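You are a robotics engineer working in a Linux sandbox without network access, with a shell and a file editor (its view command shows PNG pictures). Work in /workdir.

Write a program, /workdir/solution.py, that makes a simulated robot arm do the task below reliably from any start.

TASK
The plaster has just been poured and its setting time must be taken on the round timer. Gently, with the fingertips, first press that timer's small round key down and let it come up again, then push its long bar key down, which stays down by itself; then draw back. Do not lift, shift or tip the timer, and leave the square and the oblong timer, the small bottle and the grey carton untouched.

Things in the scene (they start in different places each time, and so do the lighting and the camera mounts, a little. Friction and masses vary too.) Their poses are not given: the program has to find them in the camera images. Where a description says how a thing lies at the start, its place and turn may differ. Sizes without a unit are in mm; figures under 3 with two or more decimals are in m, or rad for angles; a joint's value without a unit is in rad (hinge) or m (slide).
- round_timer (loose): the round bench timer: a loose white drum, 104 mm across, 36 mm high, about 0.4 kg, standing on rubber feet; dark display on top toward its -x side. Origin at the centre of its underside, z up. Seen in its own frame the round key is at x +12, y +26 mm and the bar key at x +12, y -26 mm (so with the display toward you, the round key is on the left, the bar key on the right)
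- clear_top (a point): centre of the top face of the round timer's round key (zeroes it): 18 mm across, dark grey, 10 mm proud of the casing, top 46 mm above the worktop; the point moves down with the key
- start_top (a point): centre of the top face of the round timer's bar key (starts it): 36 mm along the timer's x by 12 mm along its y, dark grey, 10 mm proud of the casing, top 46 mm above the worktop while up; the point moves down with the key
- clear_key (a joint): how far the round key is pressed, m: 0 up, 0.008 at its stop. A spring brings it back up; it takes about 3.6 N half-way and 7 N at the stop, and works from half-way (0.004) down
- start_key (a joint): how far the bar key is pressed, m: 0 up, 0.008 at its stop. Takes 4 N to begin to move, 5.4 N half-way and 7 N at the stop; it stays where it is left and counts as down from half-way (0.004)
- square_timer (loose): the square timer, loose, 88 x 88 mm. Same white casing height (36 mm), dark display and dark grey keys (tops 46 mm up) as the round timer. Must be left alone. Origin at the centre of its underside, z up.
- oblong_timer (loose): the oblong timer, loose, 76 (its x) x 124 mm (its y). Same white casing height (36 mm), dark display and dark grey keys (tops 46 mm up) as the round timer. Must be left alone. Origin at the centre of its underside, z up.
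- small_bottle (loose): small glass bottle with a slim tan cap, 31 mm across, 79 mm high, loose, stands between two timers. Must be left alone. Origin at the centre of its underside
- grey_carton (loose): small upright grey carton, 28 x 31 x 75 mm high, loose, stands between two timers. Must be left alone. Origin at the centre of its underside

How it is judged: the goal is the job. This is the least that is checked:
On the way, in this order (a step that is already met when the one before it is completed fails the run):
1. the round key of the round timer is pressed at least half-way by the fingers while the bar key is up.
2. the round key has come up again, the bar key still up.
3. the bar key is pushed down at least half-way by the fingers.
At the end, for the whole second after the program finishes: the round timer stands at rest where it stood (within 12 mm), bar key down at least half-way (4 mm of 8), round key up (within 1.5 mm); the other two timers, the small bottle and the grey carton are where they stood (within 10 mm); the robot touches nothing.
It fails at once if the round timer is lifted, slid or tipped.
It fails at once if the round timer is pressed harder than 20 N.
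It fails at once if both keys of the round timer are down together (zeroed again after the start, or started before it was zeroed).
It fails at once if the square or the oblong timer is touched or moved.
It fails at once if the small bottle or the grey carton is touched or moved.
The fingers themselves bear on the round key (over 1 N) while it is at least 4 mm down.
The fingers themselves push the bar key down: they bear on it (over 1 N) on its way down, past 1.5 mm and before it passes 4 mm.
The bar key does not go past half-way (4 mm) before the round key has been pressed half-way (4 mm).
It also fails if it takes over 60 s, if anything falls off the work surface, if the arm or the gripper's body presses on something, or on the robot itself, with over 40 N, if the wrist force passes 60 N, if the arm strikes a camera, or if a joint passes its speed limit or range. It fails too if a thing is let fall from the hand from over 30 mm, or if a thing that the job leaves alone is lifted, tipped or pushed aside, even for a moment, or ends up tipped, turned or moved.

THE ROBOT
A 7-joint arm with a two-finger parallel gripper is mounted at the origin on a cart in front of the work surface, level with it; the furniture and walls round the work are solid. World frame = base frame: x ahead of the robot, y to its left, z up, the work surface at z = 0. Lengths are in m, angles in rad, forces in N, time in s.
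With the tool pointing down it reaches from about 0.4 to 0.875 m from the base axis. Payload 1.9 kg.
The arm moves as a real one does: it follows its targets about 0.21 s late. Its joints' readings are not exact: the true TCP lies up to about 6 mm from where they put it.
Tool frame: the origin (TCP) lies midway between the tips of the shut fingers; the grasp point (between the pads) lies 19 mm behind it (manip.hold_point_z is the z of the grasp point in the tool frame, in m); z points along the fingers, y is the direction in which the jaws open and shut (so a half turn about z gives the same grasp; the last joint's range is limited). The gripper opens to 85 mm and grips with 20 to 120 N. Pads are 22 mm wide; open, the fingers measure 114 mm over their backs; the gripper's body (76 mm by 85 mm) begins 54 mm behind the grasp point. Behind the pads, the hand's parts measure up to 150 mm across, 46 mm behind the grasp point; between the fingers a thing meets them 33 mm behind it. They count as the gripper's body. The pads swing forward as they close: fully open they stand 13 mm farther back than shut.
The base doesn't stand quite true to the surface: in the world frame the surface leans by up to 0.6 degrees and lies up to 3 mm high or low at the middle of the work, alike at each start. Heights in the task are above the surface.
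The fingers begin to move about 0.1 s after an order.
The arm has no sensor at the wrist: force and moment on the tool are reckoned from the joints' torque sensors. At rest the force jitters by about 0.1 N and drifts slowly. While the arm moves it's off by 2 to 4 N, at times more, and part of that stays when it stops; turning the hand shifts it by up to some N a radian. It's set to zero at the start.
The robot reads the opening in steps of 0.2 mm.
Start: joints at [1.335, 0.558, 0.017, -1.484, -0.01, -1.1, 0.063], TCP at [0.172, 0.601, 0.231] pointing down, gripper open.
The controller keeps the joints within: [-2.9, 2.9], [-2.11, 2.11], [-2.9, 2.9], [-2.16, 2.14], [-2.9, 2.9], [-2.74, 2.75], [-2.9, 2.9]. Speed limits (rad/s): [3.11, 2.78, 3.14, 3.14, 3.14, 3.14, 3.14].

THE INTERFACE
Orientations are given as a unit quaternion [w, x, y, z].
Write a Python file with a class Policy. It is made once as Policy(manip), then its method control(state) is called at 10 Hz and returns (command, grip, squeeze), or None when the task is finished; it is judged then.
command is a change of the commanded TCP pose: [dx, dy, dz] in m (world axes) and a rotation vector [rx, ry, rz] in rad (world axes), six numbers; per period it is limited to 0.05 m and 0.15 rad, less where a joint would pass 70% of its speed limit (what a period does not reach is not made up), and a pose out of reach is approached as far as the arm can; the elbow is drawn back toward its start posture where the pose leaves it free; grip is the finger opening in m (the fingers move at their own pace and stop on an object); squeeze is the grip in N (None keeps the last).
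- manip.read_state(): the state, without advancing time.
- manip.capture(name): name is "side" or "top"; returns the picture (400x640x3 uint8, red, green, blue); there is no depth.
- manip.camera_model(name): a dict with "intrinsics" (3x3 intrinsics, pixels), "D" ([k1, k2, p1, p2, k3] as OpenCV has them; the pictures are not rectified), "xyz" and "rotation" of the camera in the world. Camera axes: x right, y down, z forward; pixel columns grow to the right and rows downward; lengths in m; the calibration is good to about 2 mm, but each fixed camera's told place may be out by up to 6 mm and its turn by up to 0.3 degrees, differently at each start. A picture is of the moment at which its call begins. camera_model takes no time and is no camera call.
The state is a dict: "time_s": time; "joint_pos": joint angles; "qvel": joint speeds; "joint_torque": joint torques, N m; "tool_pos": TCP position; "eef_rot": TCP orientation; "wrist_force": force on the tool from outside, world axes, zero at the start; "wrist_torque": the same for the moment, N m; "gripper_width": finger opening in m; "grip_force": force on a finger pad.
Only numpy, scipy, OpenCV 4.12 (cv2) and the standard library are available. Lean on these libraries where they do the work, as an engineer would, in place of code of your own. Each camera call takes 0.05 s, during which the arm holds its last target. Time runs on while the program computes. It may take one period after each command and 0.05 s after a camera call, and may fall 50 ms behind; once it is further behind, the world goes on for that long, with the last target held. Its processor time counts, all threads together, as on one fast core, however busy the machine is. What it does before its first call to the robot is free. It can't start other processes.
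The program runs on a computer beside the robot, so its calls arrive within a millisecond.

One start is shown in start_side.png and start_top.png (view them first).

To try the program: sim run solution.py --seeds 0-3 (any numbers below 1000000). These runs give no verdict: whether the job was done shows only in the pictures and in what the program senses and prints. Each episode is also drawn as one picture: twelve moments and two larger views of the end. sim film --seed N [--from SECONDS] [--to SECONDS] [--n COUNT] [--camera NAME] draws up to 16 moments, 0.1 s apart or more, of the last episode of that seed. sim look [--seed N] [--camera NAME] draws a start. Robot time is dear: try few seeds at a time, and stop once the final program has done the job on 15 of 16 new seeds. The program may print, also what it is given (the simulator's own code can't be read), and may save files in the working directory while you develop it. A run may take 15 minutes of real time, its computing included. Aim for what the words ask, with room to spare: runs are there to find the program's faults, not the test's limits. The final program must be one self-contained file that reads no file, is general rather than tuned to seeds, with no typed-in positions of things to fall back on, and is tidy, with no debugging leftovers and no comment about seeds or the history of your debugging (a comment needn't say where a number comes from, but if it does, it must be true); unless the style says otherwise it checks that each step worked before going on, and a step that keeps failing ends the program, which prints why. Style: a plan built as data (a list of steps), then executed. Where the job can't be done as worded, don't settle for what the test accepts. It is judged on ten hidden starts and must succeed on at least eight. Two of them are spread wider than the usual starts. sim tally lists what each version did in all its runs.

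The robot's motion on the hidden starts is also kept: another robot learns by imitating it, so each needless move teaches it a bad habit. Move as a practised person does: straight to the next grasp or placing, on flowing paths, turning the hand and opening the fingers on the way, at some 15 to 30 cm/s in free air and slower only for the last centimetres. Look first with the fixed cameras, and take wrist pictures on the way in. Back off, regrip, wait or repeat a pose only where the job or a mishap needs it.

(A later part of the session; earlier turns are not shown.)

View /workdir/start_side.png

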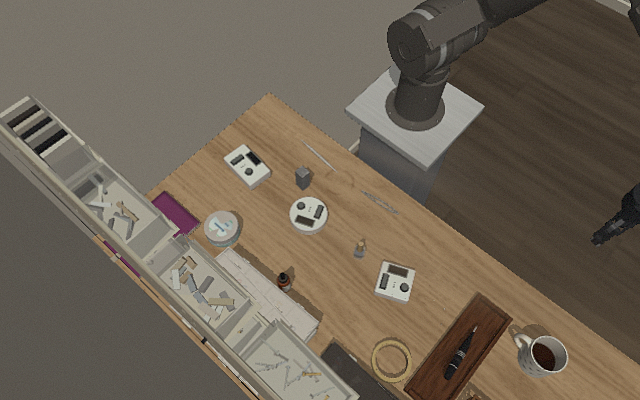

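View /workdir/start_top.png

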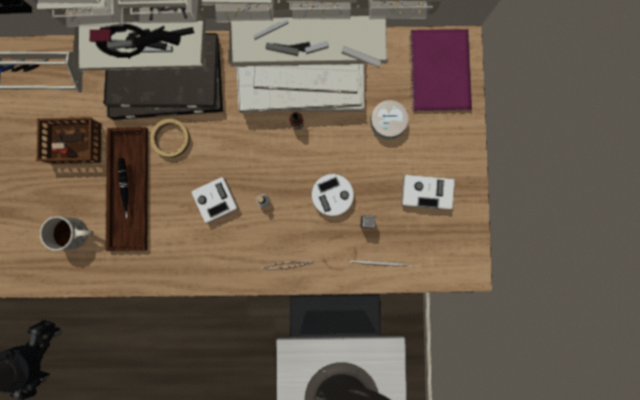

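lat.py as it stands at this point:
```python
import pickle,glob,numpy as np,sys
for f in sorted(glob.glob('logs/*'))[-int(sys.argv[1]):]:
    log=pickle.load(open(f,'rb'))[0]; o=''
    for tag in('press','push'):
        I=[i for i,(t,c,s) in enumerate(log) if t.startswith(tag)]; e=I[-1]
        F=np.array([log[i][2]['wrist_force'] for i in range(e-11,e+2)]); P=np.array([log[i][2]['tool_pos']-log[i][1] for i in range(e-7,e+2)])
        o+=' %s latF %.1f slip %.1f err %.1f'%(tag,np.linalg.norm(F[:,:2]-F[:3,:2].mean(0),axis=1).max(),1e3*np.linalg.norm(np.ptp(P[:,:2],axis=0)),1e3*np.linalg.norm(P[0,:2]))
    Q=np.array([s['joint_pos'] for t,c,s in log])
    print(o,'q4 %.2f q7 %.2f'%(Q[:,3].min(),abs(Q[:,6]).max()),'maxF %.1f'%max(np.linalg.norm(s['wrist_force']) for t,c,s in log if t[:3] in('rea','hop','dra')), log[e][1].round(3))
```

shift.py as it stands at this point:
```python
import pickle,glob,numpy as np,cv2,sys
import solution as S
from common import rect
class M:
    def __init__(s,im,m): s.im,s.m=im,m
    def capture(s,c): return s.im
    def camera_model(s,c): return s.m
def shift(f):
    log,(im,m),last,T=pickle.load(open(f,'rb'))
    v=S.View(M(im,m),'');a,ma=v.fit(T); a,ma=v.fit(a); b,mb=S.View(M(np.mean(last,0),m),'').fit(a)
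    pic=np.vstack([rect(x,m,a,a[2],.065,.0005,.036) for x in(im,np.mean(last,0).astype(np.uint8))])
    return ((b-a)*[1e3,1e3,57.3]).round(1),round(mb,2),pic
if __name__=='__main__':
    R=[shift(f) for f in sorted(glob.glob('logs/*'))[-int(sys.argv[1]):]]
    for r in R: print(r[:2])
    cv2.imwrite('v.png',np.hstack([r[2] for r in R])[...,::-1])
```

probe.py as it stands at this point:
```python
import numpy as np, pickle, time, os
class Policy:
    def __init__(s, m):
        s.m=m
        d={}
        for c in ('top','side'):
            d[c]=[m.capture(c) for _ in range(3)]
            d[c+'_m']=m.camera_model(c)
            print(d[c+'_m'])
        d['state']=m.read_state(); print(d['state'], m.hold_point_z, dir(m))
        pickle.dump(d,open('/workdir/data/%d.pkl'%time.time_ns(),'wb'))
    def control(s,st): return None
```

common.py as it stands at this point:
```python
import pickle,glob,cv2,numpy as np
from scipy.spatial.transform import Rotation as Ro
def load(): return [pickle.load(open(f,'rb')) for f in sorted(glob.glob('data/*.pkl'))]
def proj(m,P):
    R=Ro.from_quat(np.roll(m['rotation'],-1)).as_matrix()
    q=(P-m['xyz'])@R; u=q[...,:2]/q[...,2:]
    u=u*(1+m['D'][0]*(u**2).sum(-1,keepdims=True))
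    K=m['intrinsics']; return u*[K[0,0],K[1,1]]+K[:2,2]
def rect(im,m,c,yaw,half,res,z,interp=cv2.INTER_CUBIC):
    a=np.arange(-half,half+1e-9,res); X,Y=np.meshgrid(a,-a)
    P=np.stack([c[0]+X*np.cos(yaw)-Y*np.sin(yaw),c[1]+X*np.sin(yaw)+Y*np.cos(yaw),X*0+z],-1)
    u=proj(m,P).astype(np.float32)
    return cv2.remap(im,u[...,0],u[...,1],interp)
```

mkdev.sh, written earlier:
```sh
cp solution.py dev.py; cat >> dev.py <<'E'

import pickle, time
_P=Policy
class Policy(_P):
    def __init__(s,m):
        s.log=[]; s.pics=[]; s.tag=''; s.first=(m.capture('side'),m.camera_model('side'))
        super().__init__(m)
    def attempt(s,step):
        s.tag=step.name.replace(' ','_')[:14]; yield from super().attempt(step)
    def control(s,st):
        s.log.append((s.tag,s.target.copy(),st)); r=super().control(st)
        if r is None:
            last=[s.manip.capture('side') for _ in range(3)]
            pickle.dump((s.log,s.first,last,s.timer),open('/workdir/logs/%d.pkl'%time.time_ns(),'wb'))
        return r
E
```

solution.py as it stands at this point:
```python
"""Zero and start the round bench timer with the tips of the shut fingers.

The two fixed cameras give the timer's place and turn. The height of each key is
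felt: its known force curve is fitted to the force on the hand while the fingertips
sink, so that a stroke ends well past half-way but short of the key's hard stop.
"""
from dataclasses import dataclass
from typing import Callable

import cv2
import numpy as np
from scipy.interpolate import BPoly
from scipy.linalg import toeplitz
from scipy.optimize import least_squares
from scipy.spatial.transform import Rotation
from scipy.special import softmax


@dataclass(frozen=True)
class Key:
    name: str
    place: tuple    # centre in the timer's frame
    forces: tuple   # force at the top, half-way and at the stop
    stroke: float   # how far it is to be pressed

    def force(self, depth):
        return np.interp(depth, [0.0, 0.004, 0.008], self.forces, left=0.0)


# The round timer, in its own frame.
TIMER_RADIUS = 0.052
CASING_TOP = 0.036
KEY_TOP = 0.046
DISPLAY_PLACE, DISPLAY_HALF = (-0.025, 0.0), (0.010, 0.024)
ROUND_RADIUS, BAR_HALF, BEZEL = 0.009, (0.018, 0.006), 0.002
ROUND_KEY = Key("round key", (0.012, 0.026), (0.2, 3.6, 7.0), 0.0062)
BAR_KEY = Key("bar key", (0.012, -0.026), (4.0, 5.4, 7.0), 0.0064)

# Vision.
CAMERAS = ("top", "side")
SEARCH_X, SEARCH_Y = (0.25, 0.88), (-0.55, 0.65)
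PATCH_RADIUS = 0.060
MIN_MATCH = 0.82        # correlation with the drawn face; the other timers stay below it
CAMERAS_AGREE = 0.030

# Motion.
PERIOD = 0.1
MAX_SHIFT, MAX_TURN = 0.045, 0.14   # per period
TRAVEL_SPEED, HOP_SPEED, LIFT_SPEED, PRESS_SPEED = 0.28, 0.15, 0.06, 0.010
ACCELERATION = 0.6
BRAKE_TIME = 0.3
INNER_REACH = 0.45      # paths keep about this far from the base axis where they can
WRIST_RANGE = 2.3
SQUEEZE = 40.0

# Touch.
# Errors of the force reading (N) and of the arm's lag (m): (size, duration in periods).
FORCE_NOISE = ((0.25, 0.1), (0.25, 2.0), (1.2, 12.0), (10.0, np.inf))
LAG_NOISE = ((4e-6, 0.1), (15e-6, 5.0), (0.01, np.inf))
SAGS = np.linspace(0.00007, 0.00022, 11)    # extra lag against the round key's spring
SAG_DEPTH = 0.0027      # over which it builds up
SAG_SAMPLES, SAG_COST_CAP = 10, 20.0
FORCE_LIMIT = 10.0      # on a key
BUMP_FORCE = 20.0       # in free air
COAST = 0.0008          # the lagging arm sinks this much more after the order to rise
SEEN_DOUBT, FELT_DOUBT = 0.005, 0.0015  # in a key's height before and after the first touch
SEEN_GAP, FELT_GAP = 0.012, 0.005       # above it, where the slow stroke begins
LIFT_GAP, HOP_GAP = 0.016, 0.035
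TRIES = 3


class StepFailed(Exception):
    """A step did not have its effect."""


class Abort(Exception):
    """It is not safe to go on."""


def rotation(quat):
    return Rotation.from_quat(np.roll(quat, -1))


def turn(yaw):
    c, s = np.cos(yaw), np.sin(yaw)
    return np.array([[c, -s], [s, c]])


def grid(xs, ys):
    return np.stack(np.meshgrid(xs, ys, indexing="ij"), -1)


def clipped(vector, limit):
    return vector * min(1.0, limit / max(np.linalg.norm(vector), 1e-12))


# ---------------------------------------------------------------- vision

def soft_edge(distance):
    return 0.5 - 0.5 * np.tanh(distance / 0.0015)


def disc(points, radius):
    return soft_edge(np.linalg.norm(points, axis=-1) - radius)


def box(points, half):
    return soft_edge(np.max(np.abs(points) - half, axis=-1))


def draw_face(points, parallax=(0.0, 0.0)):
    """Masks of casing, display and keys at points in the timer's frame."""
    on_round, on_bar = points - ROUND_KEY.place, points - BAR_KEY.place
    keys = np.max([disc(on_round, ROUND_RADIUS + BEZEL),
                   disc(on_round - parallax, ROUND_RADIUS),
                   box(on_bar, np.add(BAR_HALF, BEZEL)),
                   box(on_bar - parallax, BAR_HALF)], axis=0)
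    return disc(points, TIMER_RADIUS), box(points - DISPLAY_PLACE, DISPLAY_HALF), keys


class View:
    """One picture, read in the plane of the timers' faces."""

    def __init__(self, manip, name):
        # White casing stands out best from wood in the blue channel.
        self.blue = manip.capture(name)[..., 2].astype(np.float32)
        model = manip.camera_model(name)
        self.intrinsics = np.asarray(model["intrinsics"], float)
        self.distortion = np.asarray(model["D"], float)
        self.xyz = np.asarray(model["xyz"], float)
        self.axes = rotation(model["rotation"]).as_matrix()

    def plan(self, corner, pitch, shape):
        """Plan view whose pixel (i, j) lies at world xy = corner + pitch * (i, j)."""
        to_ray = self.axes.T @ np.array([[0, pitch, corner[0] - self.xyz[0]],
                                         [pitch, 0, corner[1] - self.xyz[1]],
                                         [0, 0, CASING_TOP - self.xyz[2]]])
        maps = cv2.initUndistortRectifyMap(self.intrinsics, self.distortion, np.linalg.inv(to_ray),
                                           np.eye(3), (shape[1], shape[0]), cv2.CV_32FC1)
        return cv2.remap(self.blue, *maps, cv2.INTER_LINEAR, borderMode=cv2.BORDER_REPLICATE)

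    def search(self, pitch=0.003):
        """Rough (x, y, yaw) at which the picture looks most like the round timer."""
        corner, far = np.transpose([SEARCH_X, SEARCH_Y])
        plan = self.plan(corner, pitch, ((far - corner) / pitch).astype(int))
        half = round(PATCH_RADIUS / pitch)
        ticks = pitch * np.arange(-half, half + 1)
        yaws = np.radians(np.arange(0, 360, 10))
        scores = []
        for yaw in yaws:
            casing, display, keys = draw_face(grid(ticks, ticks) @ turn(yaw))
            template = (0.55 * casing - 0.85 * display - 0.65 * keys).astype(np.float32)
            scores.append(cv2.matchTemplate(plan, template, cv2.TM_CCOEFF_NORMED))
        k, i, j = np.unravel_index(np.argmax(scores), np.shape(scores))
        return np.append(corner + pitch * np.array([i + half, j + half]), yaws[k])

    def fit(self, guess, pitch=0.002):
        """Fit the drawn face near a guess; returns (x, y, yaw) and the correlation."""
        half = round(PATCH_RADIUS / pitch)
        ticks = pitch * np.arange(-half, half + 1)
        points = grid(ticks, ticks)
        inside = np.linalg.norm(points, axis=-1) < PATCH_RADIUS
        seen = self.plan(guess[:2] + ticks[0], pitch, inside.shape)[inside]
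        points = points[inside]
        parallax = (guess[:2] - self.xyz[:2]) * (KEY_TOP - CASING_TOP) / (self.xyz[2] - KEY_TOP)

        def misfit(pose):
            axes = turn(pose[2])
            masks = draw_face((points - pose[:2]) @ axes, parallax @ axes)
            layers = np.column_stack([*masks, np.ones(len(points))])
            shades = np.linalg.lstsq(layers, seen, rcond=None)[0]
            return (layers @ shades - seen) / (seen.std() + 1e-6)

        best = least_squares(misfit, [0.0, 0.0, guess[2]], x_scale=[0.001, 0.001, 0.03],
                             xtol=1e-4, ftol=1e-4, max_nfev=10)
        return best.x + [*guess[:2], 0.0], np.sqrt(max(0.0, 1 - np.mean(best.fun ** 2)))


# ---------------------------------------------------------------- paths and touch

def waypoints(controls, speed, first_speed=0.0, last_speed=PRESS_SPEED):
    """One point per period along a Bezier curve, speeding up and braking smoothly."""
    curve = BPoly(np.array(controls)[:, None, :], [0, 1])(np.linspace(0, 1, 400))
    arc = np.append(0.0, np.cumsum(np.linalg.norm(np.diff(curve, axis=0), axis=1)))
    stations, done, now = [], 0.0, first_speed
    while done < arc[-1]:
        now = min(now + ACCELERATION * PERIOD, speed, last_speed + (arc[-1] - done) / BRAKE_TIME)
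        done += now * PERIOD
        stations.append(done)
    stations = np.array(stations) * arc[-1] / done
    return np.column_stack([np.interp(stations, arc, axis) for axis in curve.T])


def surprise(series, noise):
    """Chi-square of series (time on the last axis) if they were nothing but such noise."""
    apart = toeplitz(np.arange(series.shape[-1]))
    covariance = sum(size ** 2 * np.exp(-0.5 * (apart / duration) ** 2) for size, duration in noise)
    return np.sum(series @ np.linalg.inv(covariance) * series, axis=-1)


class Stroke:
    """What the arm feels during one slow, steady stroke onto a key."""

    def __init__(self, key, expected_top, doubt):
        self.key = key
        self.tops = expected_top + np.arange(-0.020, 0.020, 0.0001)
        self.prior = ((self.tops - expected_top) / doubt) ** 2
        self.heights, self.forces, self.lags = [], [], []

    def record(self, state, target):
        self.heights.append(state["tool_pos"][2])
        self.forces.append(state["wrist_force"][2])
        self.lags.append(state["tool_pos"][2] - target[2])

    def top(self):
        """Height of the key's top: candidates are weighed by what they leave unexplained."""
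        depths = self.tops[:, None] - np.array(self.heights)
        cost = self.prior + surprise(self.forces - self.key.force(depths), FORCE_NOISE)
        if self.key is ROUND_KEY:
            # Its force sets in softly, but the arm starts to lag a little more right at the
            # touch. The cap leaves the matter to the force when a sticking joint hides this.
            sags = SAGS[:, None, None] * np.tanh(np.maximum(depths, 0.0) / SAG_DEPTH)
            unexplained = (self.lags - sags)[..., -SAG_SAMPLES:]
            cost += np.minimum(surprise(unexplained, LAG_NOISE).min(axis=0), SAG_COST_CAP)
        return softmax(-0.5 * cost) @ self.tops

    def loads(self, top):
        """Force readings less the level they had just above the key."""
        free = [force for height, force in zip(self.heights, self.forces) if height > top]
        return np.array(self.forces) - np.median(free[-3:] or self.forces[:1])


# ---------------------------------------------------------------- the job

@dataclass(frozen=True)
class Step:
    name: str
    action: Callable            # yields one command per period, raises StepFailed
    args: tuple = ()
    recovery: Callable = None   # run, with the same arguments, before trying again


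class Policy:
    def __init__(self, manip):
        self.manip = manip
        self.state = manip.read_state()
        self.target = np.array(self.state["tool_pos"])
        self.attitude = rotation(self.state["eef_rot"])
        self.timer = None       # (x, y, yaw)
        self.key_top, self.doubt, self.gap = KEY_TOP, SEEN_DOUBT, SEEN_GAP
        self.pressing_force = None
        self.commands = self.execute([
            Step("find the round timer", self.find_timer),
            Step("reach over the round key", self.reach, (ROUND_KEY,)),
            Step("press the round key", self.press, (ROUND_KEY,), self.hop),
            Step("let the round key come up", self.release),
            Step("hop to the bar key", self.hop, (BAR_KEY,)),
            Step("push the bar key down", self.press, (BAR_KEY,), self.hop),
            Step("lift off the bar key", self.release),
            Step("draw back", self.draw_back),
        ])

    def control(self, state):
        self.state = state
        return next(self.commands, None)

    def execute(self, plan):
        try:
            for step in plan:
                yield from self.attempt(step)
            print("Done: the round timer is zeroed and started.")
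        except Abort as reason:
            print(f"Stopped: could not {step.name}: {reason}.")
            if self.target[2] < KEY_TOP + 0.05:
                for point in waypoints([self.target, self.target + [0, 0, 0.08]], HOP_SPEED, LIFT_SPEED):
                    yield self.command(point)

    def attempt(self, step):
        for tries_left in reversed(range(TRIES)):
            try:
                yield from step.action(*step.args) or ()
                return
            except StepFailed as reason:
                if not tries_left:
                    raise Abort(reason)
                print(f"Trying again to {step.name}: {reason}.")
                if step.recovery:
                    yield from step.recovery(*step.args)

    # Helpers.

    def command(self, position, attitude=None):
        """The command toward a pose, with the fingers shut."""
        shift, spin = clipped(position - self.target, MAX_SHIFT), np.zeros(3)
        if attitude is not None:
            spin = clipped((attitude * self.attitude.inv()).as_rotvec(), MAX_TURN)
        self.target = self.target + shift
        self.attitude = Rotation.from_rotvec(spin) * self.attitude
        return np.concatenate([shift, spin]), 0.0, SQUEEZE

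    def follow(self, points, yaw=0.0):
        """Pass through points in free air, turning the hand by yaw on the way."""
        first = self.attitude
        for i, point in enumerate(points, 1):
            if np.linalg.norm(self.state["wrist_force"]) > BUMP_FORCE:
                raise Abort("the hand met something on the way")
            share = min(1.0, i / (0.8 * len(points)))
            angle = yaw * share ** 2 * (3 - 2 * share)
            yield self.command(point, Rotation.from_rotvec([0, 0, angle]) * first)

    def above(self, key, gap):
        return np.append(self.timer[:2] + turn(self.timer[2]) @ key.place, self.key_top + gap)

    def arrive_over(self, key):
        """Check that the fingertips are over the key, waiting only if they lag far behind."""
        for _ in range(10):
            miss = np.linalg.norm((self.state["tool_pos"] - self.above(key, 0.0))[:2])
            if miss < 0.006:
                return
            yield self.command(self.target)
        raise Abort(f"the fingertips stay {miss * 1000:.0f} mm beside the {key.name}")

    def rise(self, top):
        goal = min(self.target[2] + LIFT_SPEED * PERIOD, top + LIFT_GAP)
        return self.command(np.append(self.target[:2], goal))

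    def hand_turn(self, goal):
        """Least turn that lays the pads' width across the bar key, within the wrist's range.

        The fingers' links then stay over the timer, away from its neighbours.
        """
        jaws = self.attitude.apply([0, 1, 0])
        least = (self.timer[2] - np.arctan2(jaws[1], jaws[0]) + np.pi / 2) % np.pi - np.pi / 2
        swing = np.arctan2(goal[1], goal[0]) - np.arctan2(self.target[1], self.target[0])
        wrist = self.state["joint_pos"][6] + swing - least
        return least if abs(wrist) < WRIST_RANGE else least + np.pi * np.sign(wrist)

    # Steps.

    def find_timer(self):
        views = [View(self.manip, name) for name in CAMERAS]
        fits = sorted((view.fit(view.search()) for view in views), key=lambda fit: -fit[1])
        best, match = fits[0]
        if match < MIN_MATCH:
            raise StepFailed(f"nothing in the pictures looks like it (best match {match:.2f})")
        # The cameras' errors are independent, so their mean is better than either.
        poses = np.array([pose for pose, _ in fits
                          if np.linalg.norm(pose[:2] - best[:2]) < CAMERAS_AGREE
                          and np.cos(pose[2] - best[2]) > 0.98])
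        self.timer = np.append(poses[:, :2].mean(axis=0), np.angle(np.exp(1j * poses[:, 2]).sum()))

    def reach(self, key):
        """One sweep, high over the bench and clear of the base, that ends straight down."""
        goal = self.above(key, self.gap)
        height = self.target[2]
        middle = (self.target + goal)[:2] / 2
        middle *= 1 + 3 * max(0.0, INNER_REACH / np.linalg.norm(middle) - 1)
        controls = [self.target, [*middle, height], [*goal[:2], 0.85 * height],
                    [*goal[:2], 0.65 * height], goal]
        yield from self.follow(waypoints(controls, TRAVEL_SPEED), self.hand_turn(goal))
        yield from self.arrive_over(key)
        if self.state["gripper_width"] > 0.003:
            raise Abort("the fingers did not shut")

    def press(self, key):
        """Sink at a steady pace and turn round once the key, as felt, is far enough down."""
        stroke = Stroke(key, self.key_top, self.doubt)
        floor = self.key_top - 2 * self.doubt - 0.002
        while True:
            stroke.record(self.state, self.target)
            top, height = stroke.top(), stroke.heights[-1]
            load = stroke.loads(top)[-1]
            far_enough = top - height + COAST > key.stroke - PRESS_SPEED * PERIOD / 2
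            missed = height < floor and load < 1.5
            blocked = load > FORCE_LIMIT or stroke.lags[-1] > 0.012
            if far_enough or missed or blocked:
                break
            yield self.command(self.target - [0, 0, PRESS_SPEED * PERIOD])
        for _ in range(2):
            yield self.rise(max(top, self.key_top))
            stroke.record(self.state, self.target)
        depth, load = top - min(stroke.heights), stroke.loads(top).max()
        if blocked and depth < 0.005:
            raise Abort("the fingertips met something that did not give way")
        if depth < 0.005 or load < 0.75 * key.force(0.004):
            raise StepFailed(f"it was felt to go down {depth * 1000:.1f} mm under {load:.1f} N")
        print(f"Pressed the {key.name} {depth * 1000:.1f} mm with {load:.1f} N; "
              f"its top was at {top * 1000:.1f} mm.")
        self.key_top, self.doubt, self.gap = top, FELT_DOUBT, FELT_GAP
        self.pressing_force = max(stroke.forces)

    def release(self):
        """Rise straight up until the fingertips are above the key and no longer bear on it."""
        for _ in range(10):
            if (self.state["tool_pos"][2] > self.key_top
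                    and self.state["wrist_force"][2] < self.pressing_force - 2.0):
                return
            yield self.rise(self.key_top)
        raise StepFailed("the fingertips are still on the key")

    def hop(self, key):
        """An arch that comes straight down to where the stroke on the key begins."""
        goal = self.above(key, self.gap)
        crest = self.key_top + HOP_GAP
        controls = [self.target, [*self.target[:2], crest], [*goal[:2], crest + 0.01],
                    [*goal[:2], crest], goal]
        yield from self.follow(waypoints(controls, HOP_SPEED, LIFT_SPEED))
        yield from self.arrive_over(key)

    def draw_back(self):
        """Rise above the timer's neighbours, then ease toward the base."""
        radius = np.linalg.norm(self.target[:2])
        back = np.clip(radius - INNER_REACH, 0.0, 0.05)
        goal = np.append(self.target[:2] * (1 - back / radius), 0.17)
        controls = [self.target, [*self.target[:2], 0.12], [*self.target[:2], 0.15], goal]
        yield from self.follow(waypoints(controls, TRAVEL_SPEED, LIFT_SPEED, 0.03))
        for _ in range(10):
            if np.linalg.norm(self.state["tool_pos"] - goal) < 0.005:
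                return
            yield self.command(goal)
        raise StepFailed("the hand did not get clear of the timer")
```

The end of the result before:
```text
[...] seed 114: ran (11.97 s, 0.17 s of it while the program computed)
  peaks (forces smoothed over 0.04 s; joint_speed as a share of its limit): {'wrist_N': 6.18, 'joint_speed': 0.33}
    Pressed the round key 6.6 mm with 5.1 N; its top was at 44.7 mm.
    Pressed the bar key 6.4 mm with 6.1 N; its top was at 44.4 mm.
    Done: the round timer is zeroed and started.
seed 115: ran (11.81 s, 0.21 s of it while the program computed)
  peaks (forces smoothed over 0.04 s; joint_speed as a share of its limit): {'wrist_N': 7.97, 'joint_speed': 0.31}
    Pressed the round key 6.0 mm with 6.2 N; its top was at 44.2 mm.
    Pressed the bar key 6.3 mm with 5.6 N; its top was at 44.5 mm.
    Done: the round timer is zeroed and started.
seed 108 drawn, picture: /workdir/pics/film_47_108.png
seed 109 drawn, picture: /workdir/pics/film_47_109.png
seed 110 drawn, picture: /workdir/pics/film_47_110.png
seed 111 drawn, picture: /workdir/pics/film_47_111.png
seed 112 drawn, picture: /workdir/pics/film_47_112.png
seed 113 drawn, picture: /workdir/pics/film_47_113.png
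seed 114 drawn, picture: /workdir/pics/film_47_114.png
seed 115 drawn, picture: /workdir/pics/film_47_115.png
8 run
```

```bash
cd /workdir; cp solution.py reach.py; cat >> reach.py <<'E'

_P=Policy
class Policy(_P):
    def execute(s,plan):
        s.timer=np.array([0.55,-0.29,0.0]); s.key_top=0.038
        yield from s.reach(ROUND_KEY)
        for x in (0.56,0.45):
            yield from s.follow(waypoints([s.target,[x,-0.27,0.045]],0.1))
            F=[]
            for i in range(70):
                yield s.command(s.target-[0,.0015,0]); st=s.state; F.append(st['wrist_force'][1])
                if i>8 and F[-1]-np.median(F[-8:-2])>4: break
            print(st['tool_pos'].round(4),st['wrist_force'].round(1),st['wrist_torque'].round(2),st['joint_pos'].round(2))
            yield s.command(s.target+[0,.01,0])
E
sim run reach.py --seeds 0; sim run dev.py --seeds 107 >/dev/null; python3 lat.py 1;  python3 -c "
import pickle,glob,numpy as np
l=pickle.load(open(sorted(glob.glob('logs/*'))[-1],'rb')); print(l[3], min(s['tool_pos'][1] for t,c,s in l[0]))"
```

```text
seed 0: ran (17.7 s)
  peaks (forces smoothed over 0.04 s; joint_speed as a share of its limit): {'wrist_N': 11.21, 'joint_speed': 0.23}
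  printed:
    [ 0.5601 -0.338   0.0458] [-3.6  9.2  2.2] [0.34 0.55 0.04] [-0.5   0.82  0.01 -1.54 -0.01 -0.79 -2.06]
    [ 0.45   -0.3379  0.0458] [-3.5 11.3  2.4] [ 0.66  0.55 -0.01] [-0.56  0.72 -0.04 -1.8   0.05 -0.63 -2.2 ]
seed 0 drawn, picture: /workdir/pics/film_48_0.png
1 run
 press latF 3.5 slip 0.2 err 0.3 push latF 3.1 slip 0.6 err 0.6 q4 -1.89 q7 1.04 maxF 3.3 [ 0.56  -0.318  0.048]
[ 0.57515672 -0.29398501 -1.00495821] -0.31768906155962146
```

```bash
cd /workdir; cat > ed3.py <<'E'
s=open('solution.py').read()
def between(a,b,new):
    global s
    i=s.index(a); j=s.index(b,i); s=s[:i]+new+s[j:]
def rep(a,b):
    global s
    assert a in s,a; s=s.replace(a,b)
rep('''SQUEEZE = 40.0
''','''SQUEEZE = 40.0

# Keeping the hand off the room's wall at the right end of the bench.
WALL_Y = -0.39
KNUCKLE_ROOM, WRIST_ROOM = 0.085, 0.065     # wanted between the fingertips and the wall
WRIST_HEIGHT = 0.15     # above the fingertips
MAX_LEAN = 0.15
''')
between('    def follow','    def above','''    def follow(self, points, yaw=0.0, lean=0.0):
        """Pass through points in free air, turning the hand and leaning it left on the way."""
        first = self.attitude
        for i, point in enumerate(points, 1):
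            if np.linalg.norm(self.state["wrist_force"]) > BUMP_FORCE:
                raise Abort("the hand met something on the way")
            share = min(1.0, i / (0.8 * len(points)))
            angles = np.array([yaw, -lean]) * share ** 2 * (3 - 2 * share)
            yield self.command(point, Rotation.from_euler("zx", angles) * first)

''')
between('    def hand_turn','    # Steps.','''    def hand_turn_and_lean(self, goal):
        """Least turn within the wrist's range, and the lean, that suit both keys.

        With the jaws along the bar key, the pads lie across it and the fingers' links stay
        over the timer. Near the wall the jaws lie along the wall and the hand leans away.
        """
        room = min(self.above(key, 0.0)[1] for key in (ROUND_KEY, BAR_KEY)) - WALL_Y
        heading = self.timer[2] if room > KNUCKLE_ROOM else 0.0
        jaws = self.attitude.apply([0, 1, 0])
        yaw = (heading - np.arctan2(jaws[1], jaws[0]) + np.pi / 2) % np.pi - np.pi / 2
        swing = np.arctan2(goal[1], goal[0]) - np.arctan2(self.target[1], self.target[0])
        wrist = self.state["joint_pos"][6] + swing - yaw
        if abs(wrist) > WRIST_RANGE:
            yaw += np.pi * np.sign(wrist)
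        return yaw, np.clip((WRIST_ROOM - room) / WRIST_HEIGHT, 0.0, MAX_LEAN)

''')
rep('self.hand_turn(goal))','*self.hand_turn_and_lean(goal))')
open('solution.py','w').write(s)
E
python3 ed3.py; sh mkdev.sh
cp solution.py reach.py; cat >> reach.py <<'E'

_P=Policy
class Policy(_P):
    def execute(s,plan):
        s.timer=np.array([0.50,-0.322,np.pi-0.43]); s.key_top=0.027
        yield from s.reach(ROUND_KEY)
        for _ in range(5): yield s.command(s.target)
        st=s.state; print(st['tool_pos'].round(4),st['wrist_force'].round(1),rotation(st['eef_rot']).as_matrix().round(2),st['joint_pos'].round(2))
E
sim run reach.py --seeds 0; sed -i 's/^WALL_Y = -0.39/WALL_Y = -0.355/' dev.py; sim run dev.py --seeds 107; python3 lat.py 1; python3 shift.py 1
```

```text
seed 0: ran (6.5 s)
  peaks (forces smoothed over 0.04 s; joint_speed as a share of its limit): {'wrist_N': 0.91, 'joint_speed': 0.2}
  printed:
    [ 0.4788 -0.3405  0.0404] [-3.6 -0.1 -1.2] [[-0.    1.    0.  ]
     [ 0.99  0.   -0.1 ]
     [-0.1   0.   -0.99]] [-0.43  0.75 -0.12 -1.78 -0.02 -0.56 -2.07]
seed 0 drawn, picture: /workdir/pics/film_50_0.png
1 run
seed 107: ran (12.87 s, 0.17 s of it while the program computed)
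  peaks (forces smoothed over 0.04 s; joint_speed as a share of its limit): {'wrist_N': 6.91, 'joint_speed': 0.2}
  printed:
    Pressed the round key 6.0 mm with 5.5 N; its top was at 45.1 mm.
    Pressed the bar key 6.3 mm with 5.1 N; its top was at 45.5 mm.
    Done: the round timer is zeroed and started.
seed 107 drawn, picture: /workdir/pics/film_51_107.png
1 run
 press latF 2.9 slip 0.3 err 0.3 push latF 3.9 slip 1.3 err 0.2 q4 -1.90 q7 1.91 maxF 5.5 [ 0.56  -0.318  0.049]
(array([0.1, 0. , 0.2]), np.float64(0.95))
```

```bash
cd /workdir; for r in 200-207 208-215; do sim run solution.py --seeds $r | grep -v -e printed -e drawn; done | sed 's/(forces smoothed.*limit)//' ; cat > ends.py <<'E'
import glob,cv2,numpy as np
T=[]
for s in range(200,216):
    im=cv2.imread(glob.glob('pics/film_*_%d.png'%s)[0])
    a=im[40:200,60:260]; b=im[450+40:450+200,900+60:900+260]
    T.append(np.hstack([a,b]))
cv2.imwrite('v.png',cv2.resize(np.vstack([np.hstack(T[i:i+4]) for i in range(0,16,4)]),None,fx=1.2,fy=1.2,interpolation=cv2.INTER_CUBIC))
E
python3 ends.py
```

View /workdir/v.png

```text
seed 200: ran (11.3 s, 0.2 s of it while the program computed)
  peaks : {'wrist_N': 6.69, 'joint_speed': 0.24}
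    Pressed the round key 5.8 mm with 5.3 N; its top was at 43.1 mm.
    Pressed the bar key 6.3 mm with 6.0 N; its top was at 43.5 mm.
    Done: the round timer is zeroed and started.
seed 201: ran (11.39 s, 0.19 s of it while the program computed)
  peaks : {'wrist_N': 6.34, 'joint_speed': 0.26}
    Pressed the round key 6.6 mm with 5.3 N; its top was at 43.8 mm.
    Pressed the bar key 6.2 mm with 6.4 N; its top was at 44.3 mm.
    Done: the round timer is zeroed and started.
seed 202: ran (11.66 s, 0.16 s of it while the program computed)
  peaks : {'wrist_N': 8.48, 'joint_speed': 0.31}
    Pressed the round key 6.4 mm with 5.2 N; its top was at 44.7 mm.
    Pressed the bar key 6.4 mm with 5.9 N; its top was at 43.8 mm.
    Done: the round timer is zeroed and started.
seed 203: ran (2.13 s, 0.53 s of it while the program computed)
  peaks : {'wrist_N': 0.08, 'joint_speed': 0.0}
    Trying again to find the round timer: nothing in the pictures looks like it (best match 0.79).
    Trying again to find the round timer: nothing in the pictures looks like it (best match 0.79).
    Stopped: could not find the round timer: nothing in the pictures looks like it (best match 0.79).
seed 204: ran (10.97 s, 0.17 s of it while the program computed)
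  peaks : {'wrist_N': 5.88, 'joint_speed': 0.18}
    Pressed the round key 5.8 mm with 4.5 N; its top was at 44.1 mm.
    Pressed the bar key 6.2 mm with 5.9 N; its top was at 44.4 mm.
    Done: the round timer is zeroed and started.
seed 205: ran (12.06 s, 0.16 s of it while the program computed)
  peaks : {'wrist_N': 8.12, 'joint_speed': 0.25}
    Pressed the round key 6.0 mm with 4.3 N; its top was at 45.2 mm.
    Pressed the bar key 6.4 mm with 7.0 N; its top was at 44.7 mm.
    Done: the round timer is zeroed and started.
seed 206: ran (11.6 s, 0.2 s of it while the program computed)
  peaks : {'wrist_N': 7.56, 'joint_speed': 0.18}
    Pressed the round key 6.6 mm with 5.2 N; its top was at 43.8 mm.
    Pressed the bar key 6.3 mm with 5.3 N; its top was at 43.7 mm.
    Done: the round timer is zeroed and started.
seed 207: ran (11.86 s, 0.16 s of it while the program computed)
  peaks : {'wrist_N': 5.98, 'joint_speed': 0.2}
    Pressed the round key 6.4 mm with 5.2 N; its top was at 44.4 mm.
    Pressed the bar key 6.2 mm with 5.7 N; its top was at 44.7 mm.
    Done: the round timer is zeroed and started.
8 run
seed 208: ran (11.17 s, 0.17 s of it while the program computed)
  peaks : {'wrist_N': 7.98, 'joint_speed': 0.42}
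    Pressed the round key 6.4 mm with 4.7 N; its top was at 44.6 mm.
    Pressed the bar key 5.9 mm with 5.3 N; its top was at 44.1 mm.
    Done: the round timer is zeroed and started.
seed 209: ran (11.87 s, 0.17 s of it while the program computed)
  peaks : {'wrist_N': 6.71, 'joint_speed': 0.26}
    Pressed the round key 6.1 mm with 5.4 N; its top was at 44.3 mm.
    Pressed the bar key 6.3 mm with 6.1 N; its top was at 44.2 mm.
    Done: the round timer is zeroed and started.
seed 210: ran (11.47 s, 0.17 s of it while the program computed)
  peaks : {'wrist_N': 6.86, 'joint_speed': 0.23}
    Pressed the round key 6.5 mm with 4.5 N; its top was at 43.7 mm.
    Pressed the bar key 6.2 mm with 7.3 N; its top was at 43.3 mm.
    Done: the round timer is zeroed and started.
seed 211: ran (10.76 s, 0.16 s of it while the program computed)
  peaks : {'wrist_N': 8.15, 'joint_speed': 0.16}
    Pressed the round key 5.8 mm with 4.1 N; its top was at 43.0 mm.
    Pressed the bar key 6.8 mm with 7.2 N; its top was at 42.5 mm.
    Done: the round timer is zeroed and started.
seed 212: ran (11.27 s, 0.17 s of it while the program computed)
  peaks : {'wrist_N': 7.51, 'joint_speed': 0.18}
    Pressed the round key 6.6 mm with 5.4 N; its top was at 43.8 mm.
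    Pressed the bar key 6.2 mm with 6.0 N; its top was at 44.3 mm.
    Done: the round timer is zeroed and started.
seed 213: ran (11.97 s, 0.17 s of it while the program computed)
  peaks : {'wrist_N': 6.72, 'joint_speed': 0.24}
    Pressed the round key 6.6 mm with 5.5 N; its top was at 44.8 mm.
    Pressed the bar key 6.2 mm with 5.6 N; its top was at 45.2 mm.
    Done: the round timer is zeroed and started.
seed 214: ran (12.87 s, 0.17 s of it while the program computed)
  peaks : {'wrist_N': 6.29, 'joint_speed': 0.23}
    Pressed the round key 6.4 mm with 6.6 N; its top was at 44.6 mm.
    Pressed the bar key 5.9 mm with 7.0 N; its top was at 45.0 mm.
    Done: the round timer is zeroed and started.
seed 215: ran (10.69 s, 0.19 s of it while the program computed)
  peaks : {'wrist_N': 6.12, 'joint_speed': 0.18}
    Pressed the round key 5.7 mm with 5.5 N; its top was at 43.0 mm.
    Pressed the bar key 6.2 mm with 4.8 N; its top was at 43.4 mm.
    Done: the round timer is zeroed and started.
8 run
Traceback (most recent call last):
  File "/workdir/ends.py", line 4, in <module>
    im=cv2.imread(glob.glob('pics/film_*_%d.png'%s)[0])
                  ~~~~~~~~~~~~~~~~~~~~~~~~~~~~~~~~~^^^
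IndexError: list index out of range
```

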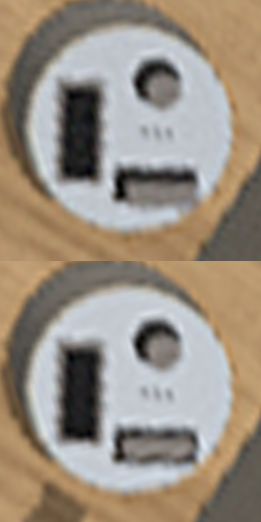

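```bash
cd /workdir; sim run probe.py --seeds 203 >/dev/null; cat > t3.py <<'E'
from common import *; import solution as S
from shift import M
d=load()[-1]; R=[]
for c in('top','side'):
    v=S.View(M(d[c][0],d[c+'_m']),''); g=v.search(); p,m=v.fit(g); print(g,p,m)
cv2.imwrite('v.png',np.hstack([d['top'][0],d['side'][0]])[...,::-1])
E
python3 t3.py
```

View /workdir/v.png

```text
[ 0.553 -0.184  0.   ] [ 0.55404929 -0.18397036 -0.06451063] 0.7918616302158313
[ 0.553 -0.19   0.   ] [ 0.55290647 -0.18949941 -0.06453949] 0.7896853140285726
```

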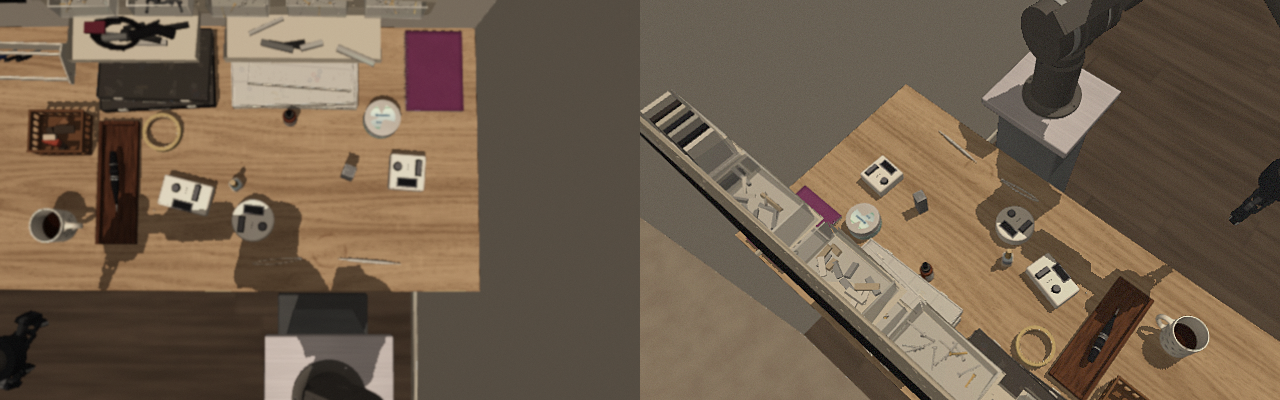

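```bash
cd /workdir; cp solution.py solution_v1.py; cat > ed4.py <<'E'
s=open('solution_v1.py').read()
def between(a,b,new):
    global s
    i=s.index(a); j=s.index(b,i); s=s[:i]+new+s[j:]
def rep(a,b):
    global s
    assert a in s,a; s=s.replace(a,b)
between('PATCH_RADIUS =','CAMERAS_AGREE','''OTHER_CASINGS = ((0.044, 0.044), (0.038, 0.062))    # half sizes of the square and oblong timers
FACE_RADIUS, OUTLINE_RADIUS = 0.048, 0.076  # of the patches compared with the drawings
MARK_WIDTH = 0.028      # anything dark and wider than this is shadow
MIN_MATCH = 0.7         # correlation with the drawn face, and with the drawn outline
CANDIDATES = 4
''')
rep('''def grid(xs, ys):
    return np.stack(np.meshgrid(xs, ys, indexing="ij"), -1)
''','''def patch(radius, pitch):
    """Square grid of xy points about the origin."""
    half = round(radius / pitch)
    ticks = pitch * np.arange(-half, half + 1)
    return np.stack(np.meshgrid(ticks, ticks, indexing="ij"), -1)
''')
rep('Masks of casing, display and keys','Masks of the display and the keys')
rep('return disc(points, TIMER_RADIUS), box(','return box(')
between('class View','# ---------------------------------------------------------------- paths','''@dataclass(frozen=True)
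class Sighting:
    pose: np.ndarray    # x, y, yaw
    face: float         # how well display and keys match
    outline: float      # how well the round outline matches
    rival: float        # how well the best of the other timers' outlines matches

    @property
    def is_round_timer(self):
        return min(self.face, self.outline) > MIN_MATCH and self.outline > self.rival


class View:
    """One picture, read in the plane of the timers' faces in ways that shadows do not upset."""

    def __init__(self, manip, name):
        self.picture = manip.capture(name).astype(np.float32)
        model = manip.camera_model(name)
        self.intrinsics = np.asarray(model["intrinsics"], float)
        self.distortion = np.asarray(model["D"], float)
        self.xyz = np.asarray(model["xyz"], float)
        self.axes = rotation(model["rotation"]).as_matrix()

    def plan(self, corner, pitch, shape):
        """Two plan views, with pixel (i, j) at world xy = corner + pitch * (i, j).

        The first shows small dark marks, the second what is grey or white rather than wood.
        """
        to_ray = self.axes.T @ np.array([[0, pitch, corner[0] - self.xyz[0]],
                                         [pitch, 0, corner[1] - self.xyz[1]],
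                                         [0, 0, CASING_TOP - self.xyz[2]]])
        maps = cv2.initUndistortRectifyMap(self.intrinsics, self.distortion, np.linalg.inv(to_ray),
                                           np.eye(3), (shape[1], shape[0]), cv2.CV_32FC1)
        colour = cv2.remap(self.picture, *maps, cv2.INTER_LINEAR, borderMode=cv2.BORDER_REPLICATE) + 5
        grey = cv2.cvtColor(colour, cv2.COLOR_RGB2GRAY)
        brush = cv2.getStructuringElement(cv2.MORPH_ELLIPSE, (round(MARK_WIDTH / pitch) | 1,) * 2)
        marks = 1 - grey / cv2.morphologyEx(grey, cv2.MORPH_CLOSE, brush)
        return marks, colour[..., 2] / colour[..., 0]

    def parallax(self, xy, height):
        """Shift in the plan view of a point that is at this height instead."""
        return (xy - self.xyz[:2]) * (height - CASING_TOP) / (self.xyz[2] - height)

    def search(self, pitch=0.003):
        """Rough poses (x, y, yaw) of the places that look most like a timer's face."""
        corner, far = np.transpose([SEARCH_X, SEARCH_Y])
        marks, _ = self.plan(corner, pitch, ((far - corner) / pitch).astype(int))
        points = patch(FACE_RADIUS, pitch)
        half = len(points) // 2
        yaws = np.radians(np.arange(0, 360, 10))
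        scores = []
        for yaw in yaws:
            display, keys = draw_face(points @ turn(yaw))
            template = (display + 0.8 * keys).astype(np.float32)
            scores.append(cv2.matchTemplate(marks, template, cv2.TM_CCOEFF_NORMED))
        scores = np.array(scores)
        best = scores.max(axis=0)
        for _ in range(CANDIDATES):
            i, j = np.unravel_index(best.argmax(), best.shape)
            yield np.append(corner + pitch * np.array([i + half, j + half]), yaws[scores[:, i, j].argmax()])
            cv2.circle(best, (int(j), int(i)), half, -1.0, cv2.FILLED)

    def examine(self, guess, pitch=0.002):
        """Fit the drawn face near a rough pose, then compare the outline with each timer's."""
        points = patch(OUTLINE_RADIUS, pitch)
        marks, whiteness = self.plan(guess[:2] + points[0, 0], pitch, points.shape[:2])
        inside = np.linalg.norm(points, axis=-1) < FACE_RADIUS
        seen = marks[inside]

        def misfit(pose):
            axes = turn(pose[2])
            masks = draw_face((points[inside] - pose[:2]) @ axes, self.parallax(guess[:2], KEY_TOP) @ axes)
            layers = np.column_stack([*masks, np.ones(len(seen))])
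            shades = np.linalg.lstsq(layers, seen, rcond=None)[0]
            return (layers @ shades - seen) / (seen.std() + 1e-6)

        fit = least_squares(misfit, [0.0, 0.0, guess[2]], x_scale=[0.001, 0.001, 0.03],
                            xtol=1e-3, ftol=1e-3, max_nfev=6)
        slices = np.array([(points - fit.x[:2] - self.parallax(guess[:2], height)) @ turn(fit.x[2])
                           for height in np.linspace(0.0, CASING_TOP, 3)])
        casings = [disc(slices, TIMER_RADIUS)] + [box(slices, half) for half in OTHER_CASINGS]
        outlines = [np.corrcoef(casing.max(axis=0).ravel(), whiteness.ravel())[0, 1] for casing in casings]
        face = np.sqrt(max(0.0, 1 - np.mean(fit.fun ** 2)))
        return Sighting(fit.x + [*guess[:2], 0.0], face, outlines[0], max(outlines[1:]))


''')
open('solution.py','w').write(s)
E
python3 ed4.py; cat > t4.py <<'E'
from common import *; import solution as S, solution_v1 as S1,time
from shift import M
def show(n,im,m):
    t=time.process_time(); v=S.View(M(im,m),''); R=[v.examine(g) for g in v.search()]; t=time.process_time()-t
    v1=S1.View(M(im,m),''); b=max(R,key=lambda r:r.is_round_timer); p=v1.fit(b.pose)[0]
    print(n,' | '.join('%s%.2f %.2f %.2f'%('*' if r.is_round_timer else ' ',r.face,r.outline,r.rival) for r in sorted(R,key=lambda r:(not r.is_round_timer,-r.face))),((b.pose-p)*[1e3,1e3,57]).round(1),'%.2f'%t)
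for i,d in enumerate(load()):
    for c in('top','side'): show('%2d %4s'%(i,c),d[c][0],d[c+'_m'])
for f in sorted(glob.glob('logs/*')):
    log,(im,m),last,T=pickle.load(open(f,'rb')); show('end    ',last[0],m)
E
python3 t4.py
```

```text
 0  top *0.98 0.99 0.90 |  0.98 0.18 0.22 |  0.97 0.88 0.98 |  0.95 0.73 0.98 [ 0.2 -0.5 -0. ] 0.12
 0 side *0.97 0.93 0.87 |  0.96 0.81 0.93 |  0.95 0.35 0.40 |  0.91 0.72 0.95 [ 0.1 -0.6 -0.2] 0.14
 1  top *0.98 0.98 0.89 |  0.95 0.87 0.96 |  0.93 0.75 0.95 |  0.64 0.39 0.37 [-0.4  0.6 -0.3] 0.12
 1 side *0.97 0.93 0.87 |  0.98 0.18 0.19 |  0.94 0.83 0.92 |  0.92 0.69 0.92 [-0.1  0.1 -0.2] 0.12
 2  top *0.97 0.96 0.89 |  0.96 0.20 0.23 |  0.96 0.89 0.98 |  0.96 0.72 0.95 [ 0.5 -1.1 -0. ] 0.14
 2 side *0.95 0.94 0.87 |  0.98 0.28 0.31 |  0.95 0.83 0.94 |  0.92 0.69 0.93 [-0.1 -0.8  0.1] 0.13
 3  top *0.98 0.99 0.90 |  0.97 0.13 0.17 |  0.97 0.87 0.96 |  0.94 0.74 0.96 [0.6 0.  0. ] 0.13
 3 side *0.96 0.94 0.88 |  0.97 0.20 0.20 |  0.94 0.85 0.94 |  0.87 0.70 0.96 [ 0.1 -0.1  0. ] 0.13
 4  top *0.97 0.95 0.89 |  0.97 0.86 0.96 |  0.94 0.19 0.21 |  0.94 0.72 0.93 [-0.2 -0.4  0. ] 0.13
 4 side *0.93 0.90 0.84 |  0.98 0.12 0.14 |  0.93 0.79 0.88 |  0.90 0.69 0.89 [-0.4 -0.1  0.2] 0.13
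 5  top *0.97 0.95 0.87 |  0.98 0.14 0.14 |  0.96 0.84 0.93 |  0.95 0.66 0.95 [ 0.3  0.7 -0.3] 0.11
 5 side *0.95 0.90 0.83 |  0.89 0.80 0.90 |  0.87 0.68 0.88 |  0.74 0.08 0.12 [ 0. -0.  0.] 0.11
 6  top *0.97 0.95 0.87 |  0.95 0.13 0.14 |  0.94 0.86 0.95 |  0.89 0.67 0.96 [-0.4  0.4 -0.4] 0.14
 6 side *0.96 0.92 0.86 |  0.96 0.15 0.16 |  0.92 0.84 0.94 |  0.90 0.70 0.94 [-0.1 -0.   0.1] 0.12
 7  top *0.98 0.97 0.89 |  0.98 0.88 0.98 |  0.97 0.10 0.13 |  0.96 0.72 0.96 [-0.4  0.   0.1] 0.15
 7 side *0.95 0.93 0.86 |  0.97 0.26 0.32 |  0.95 0.82 0.93 |  0.91 0.66 0.92 [-0.5 -0.3 -0.1] 0.11
 8  top *0.96 0.93 0.87 |  0.97 0.21 0.19 |  0.94 0.83 0.92 |  0.92 0.65 0.92 [-0.  -0.7 -0. ] 0.12
 8 side *0.92 0.89 0.84 |  0.97 0.26 0.28 |  0.92 0.79 0.88 |  0.85 0.70 0.88 [-0.1 -0.5 -0.1] 0.13
 9  top *0.96 0.95 0.89 |  0.98 0.22 0.26 |  0.93 0.87 0.97 |  0.88 0.74 0.95 [-0.   0.3 -0.1] 0.12
 9 side *0.95 0.91 0.86 |  0.98 0.34 0.36 |  0.93 0.82 0.91 |  0.90 0.68 0.91 [-0.1 -0.7 -0.7] 0.13
10  top *0.98 0.96 0.89 |  0.98 0.88 0.97 |  0.97 0.72 0.95 |  0.97 0.14 0.17 [0.  0.2 0.1] 0.11
10 side *0.95 0.95 0.87 |  0.98 0.22 0.26 |  0.94 0.85 0.94 |  0.92 0.71 0.95 [-0.6 -0.2 -0.2] 0.13
11  top *0.97 0.95 0.88 |  0.94 0.86 0.95 |  0.93 0.70 0.94 |  0.90 0.20 0.23 [-0.9 -1.   0. ] 0.11
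11 side *0.94 0.94 0.85 |  0.92 0.68 0.92 |  0.90 0.84 0.94 |  0.89 0.15 0.16 [-1.2 -1.   0. ] 0.14
12  top *0.98 0.97 0.89 |  0.98 0.14 0.18 |  0.97 0.88 0.98 |  0.97 0.74 0.95 [-0.4  0.3  0.1] 0.13
12 side *0.95 0.95 0.89 |  0.98 0.34 0.38 |  0.95 0.84 0.94 |  0.91 0.71 0.94 [-0.5 -0.3  0. ] 0.13
13  top *0.98 0.98 0.90 |  0.98 0.14 0.18 |  0.98 0.89 0.98 |  0.96 0.72 0.95 [ 0.3  0.  -0.1] 0.12
13 side *0.96 0.91 0.87 |  0.97 0.13 0.15 |  0.96 0.84 0.94 |  0.91 0.71 0.95 [-0.  -0.2  0.1] 0.14
14  top *0.98 0.98 0.89 |  0.98 0.24 0.27 |  0.98 0.87 0.96 |  0.95 0.75 0.96 [0.6 0.5 0.1] 0.11
14 side *0.96 0.95 0.89 |  0.98 0.26 0.28 |  0.94 0.84 0.90 |  0.89 0.71 0.95 [0.  0.1 0. ] 0.10
15  top *0.97 0.92 0.86 |  0.95 0.25 0.26 |  0.94 0.67 0.95 |  0.93 0.83 0.92 [-0.5 -0.  -0.4] 0.14
15 side *0.92 0.94 0.87 |  0.97 0.16 0.17 |  0.93 0.77 0.87 |  0.86 0.70 0.92 [-0.4  0.4  0. ] 0.13
16  top *0.98 0.96 0.87 |  0.98 0.21 0.23 |  0.98 0.87 0.96 |  0.88 0.75 0.97 [-0.6 -0.  -0. ] 0.13
16 side *0.97 0.93 0.86 |  0.98 0.28 0.31 |  0.95 0.83 0.92 |  0.93 0.71 0.93 [-0.7 -0.4  0.1] 0.12
end     *0.95 0.93 0.87 |  0.96 0.81 0.93 |  0.95 0.34 0.40 |  0.91 0.72 0.95 [-0.3 -0.5  0.5] 0.14
end     *0.97 0.92 0.86 |  0.98 0.18 0.19 |  0.94 0.83 0.93 |  0.92 0.70 0.93 [-0.1  0.1 -0.3] 0.11
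end      0.95 0.83 0.94 |  0.92 0.69 0.93 |  0.90 0.17 0.21 |  0.83 0.66 0.62 [ 0.1 -0.5 -0. ] 0.14
end     *0.97 0.92 0.86 |  0.98 0.18 0.19 |  0.94 0.83 0.93 |  0.92 0.70 0.93 [-0.1  0.1 -0.2] 0.12
end     *0.95 0.93 0.87 |  0.96 0.81 0.93 |  0.95 0.35 0.40 |  0.91 0.72 0.95 [-0.3 -0.5  0.5] 0.14
end     *0.94 0.88 0.82 |  0.94 0.85 0.94 |  0.87 0.70 0.95 |  0.82 0.14 0.18 [ 0.  -0.1 -0.6] 0.12
end     *0.97 0.94 0.87 |  0.95 0.83 0.94 |  0.92 0.69 0.93 |  0.90 0.20 0.24 [-0.1 -0.7 -0. ] 0.12
end     *0.95 0.89 0.84 |  0.89 0.80 0.91 |  0.83 0.71 0.86 |  0.78 0.08 0.10 [-0.2  0.2 -0.1] 0.11
end     *0.95 0.90 0.82 |  0.92 0.68 0.92 |  0.90 0.84 0.95 |  0.89 0.15 0.16 [-0.8 -0.9 -0.2] 0.14
end     *0.96 0.93 0.87 |  0.98 0.25 0.28 |  0.94 0.84 0.91 |  0.89 0.72 0.93 [-0.1  0.   0.5] 0.10
end     *0.96 0.91 0.86 |  0.97 0.13 0.15 |  0.92 0.83 0.94 |  0.91 0.71 0.95 [ 0.1 -0.  -0.1] 0.14
end     *0.90 0.90 0.84 |  0.97 0.14 0.14 |  0.93 0.77 0.87 |  0.86 0.67 0.89 [-0.9  0.4  0.3] 0.13
end     *0.96 0.82 0.77 |  0.98 0.33 0.35 |  0.94 0.82 0.92 |  0.89 0.69 0.93 [-0.4 -0.1 -0.1] 0.12
end     *0.96 0.82 0.77 |  0.98 0.34 0.35 |  0.94 0.82 0.92 |  0.89 0.69 0.93 [-0.4 -0.1 -0.1] 0.11
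```

```bash
cd /workdir; cat > ed5.py <<'E'
s=open('solution.py').read()
i=s.index('        fits = sorted('); j=s.index('        self.timer = np.append(poses')
s=s[:i]+'''        sightings = [view.examine(guess) for view in views for guess in view.search()]
        sightings = [sighting for sighting in sightings if sighting.is_round_timer]
        if not sightings:
            raise StepFailed("nothing in the pictures has both its face and its outline")
        best = max(sightings, key=lambda sighting: sighting.face + sighting.outline).pose
        # The cameras' errors are independent, so their mean is better than either.
        poses = np.array([sighting.pose for sighting in sightings
                          if np.linalg.norm(sighting.pose[:2] - best[:2]) < CAMERAS_AGREE
                          and np.cos(sighting.pose[2] - best[2]) > 0.98])
'''+s[j:]
open('solution.py','w').write(s)
E
python3 ed5.py; cat > t5.py <<'E'
from common import *; import solution as S
from shift import M
for i,d in enumerate(load()):
  for c in('top','side'):
    v=S.View(M(d[c][0],d[c+'_m']),''); R=[v.examine(g) for g in v.search()]
    print(i,c,[r.is_round_timer for r in R].index(True),[(k,r.pose.round(2).tolist(),round(float(r.face),2)) for k,r in enumerate(R) if r.outline<.5])
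E
python3 t5.py
```

```text
0 top 0 [(3, [0.54, -0.11, 5.59], 0.98)]
0 side 0 [(3, [0.48, 0.18, 3.21], 0.95)]
1 top 0 [(3, [0.66, -0.1, 4.72], 0.64)]
1 side 0 [(3, [0.5, 0.33, 3.15], 0.98)]
2 top 2 [(3, [0.54, 0.35, 0.09], 0.96)]
2 side 1 [(3, [0.46, 0.06, 2.98], 0.98)]
3 top 0 [(3, [0.51, 0.14, 0.45], 0.97)]
3 side 0 [(3, [0.42, 0.3, 3.41], 0.97)]
4 top 1 [(3, [0.51, 0.06, 2.97], 0.94)]
4 side 0 [(3, [0.51, -0.24, 3.21], 0.98)]
5 top 2 [(3, [0.54, 0.32, 2.62], 0.98)]
5 side 0 [(3, [0.5, -0.17, 0.92], 0.74)]
6 top 0 [(3, [0.5, 0.35, 2.76], 0.95)]
6 side 0 [(3, [0.51, 0.08, 3.39], 0.96)]
7 top 0 [(3, [0.51, -0.14, 3.68], 0.97)]
7 side 0 [(3, [0.5, -0.14, 3.68], 0.97)]
8 top 2 [(3, [0.45, -0.26, 3.28], 0.97)]
8 side 1 [(3, [0.45, -0.27, 3.27], 0.97)]
9 top 0 [(3, [0.57, -0.2, 0.01], 0.98)]
9 side 0 [(3, [0.47, 0.05, 3.36], 0.98)]
10 top 2 [(3, [0.42, -0.24, 3.13], 0.97)]
10 side 0 [(3, [0.42, -0.24, 3.12], 0.98)]
11 top 0 [(3, [0.41, 0.33, 4.88], 0.9)]
11 side 0 [(3, [0.51, -0.19, 2.69], 0.89)]
12 top 0 [(3, [0.46, -0.15, 3.73], 0.98)]
12 side 0 [(3, [0.46, -0.16, 3.74], 0.98)]
13 top 1 [(3, [0.5, -0.19, 5.66], 0.98)]
13 side 0 [(3, [0.49, -0.2, 5.67], 0.97)]
14 top 0 [(3, [0.44, 0.2, 1.78], 0.98)]
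14 side 1 [(3, [0.46, -0.19, 3.14], 0.98)]
15 top 1 [(3, [0.47, -0.21, 3.22], 0.95)]
15 side 1 [(3, [0.45, 0.06, 3.29], 0.97)]
16 top 0 [(3, [0.5, -0.18, 3.08], 0.98)]
16 side 1 [(3, [0.5, -0.19, 3.07], 0.98)]
```

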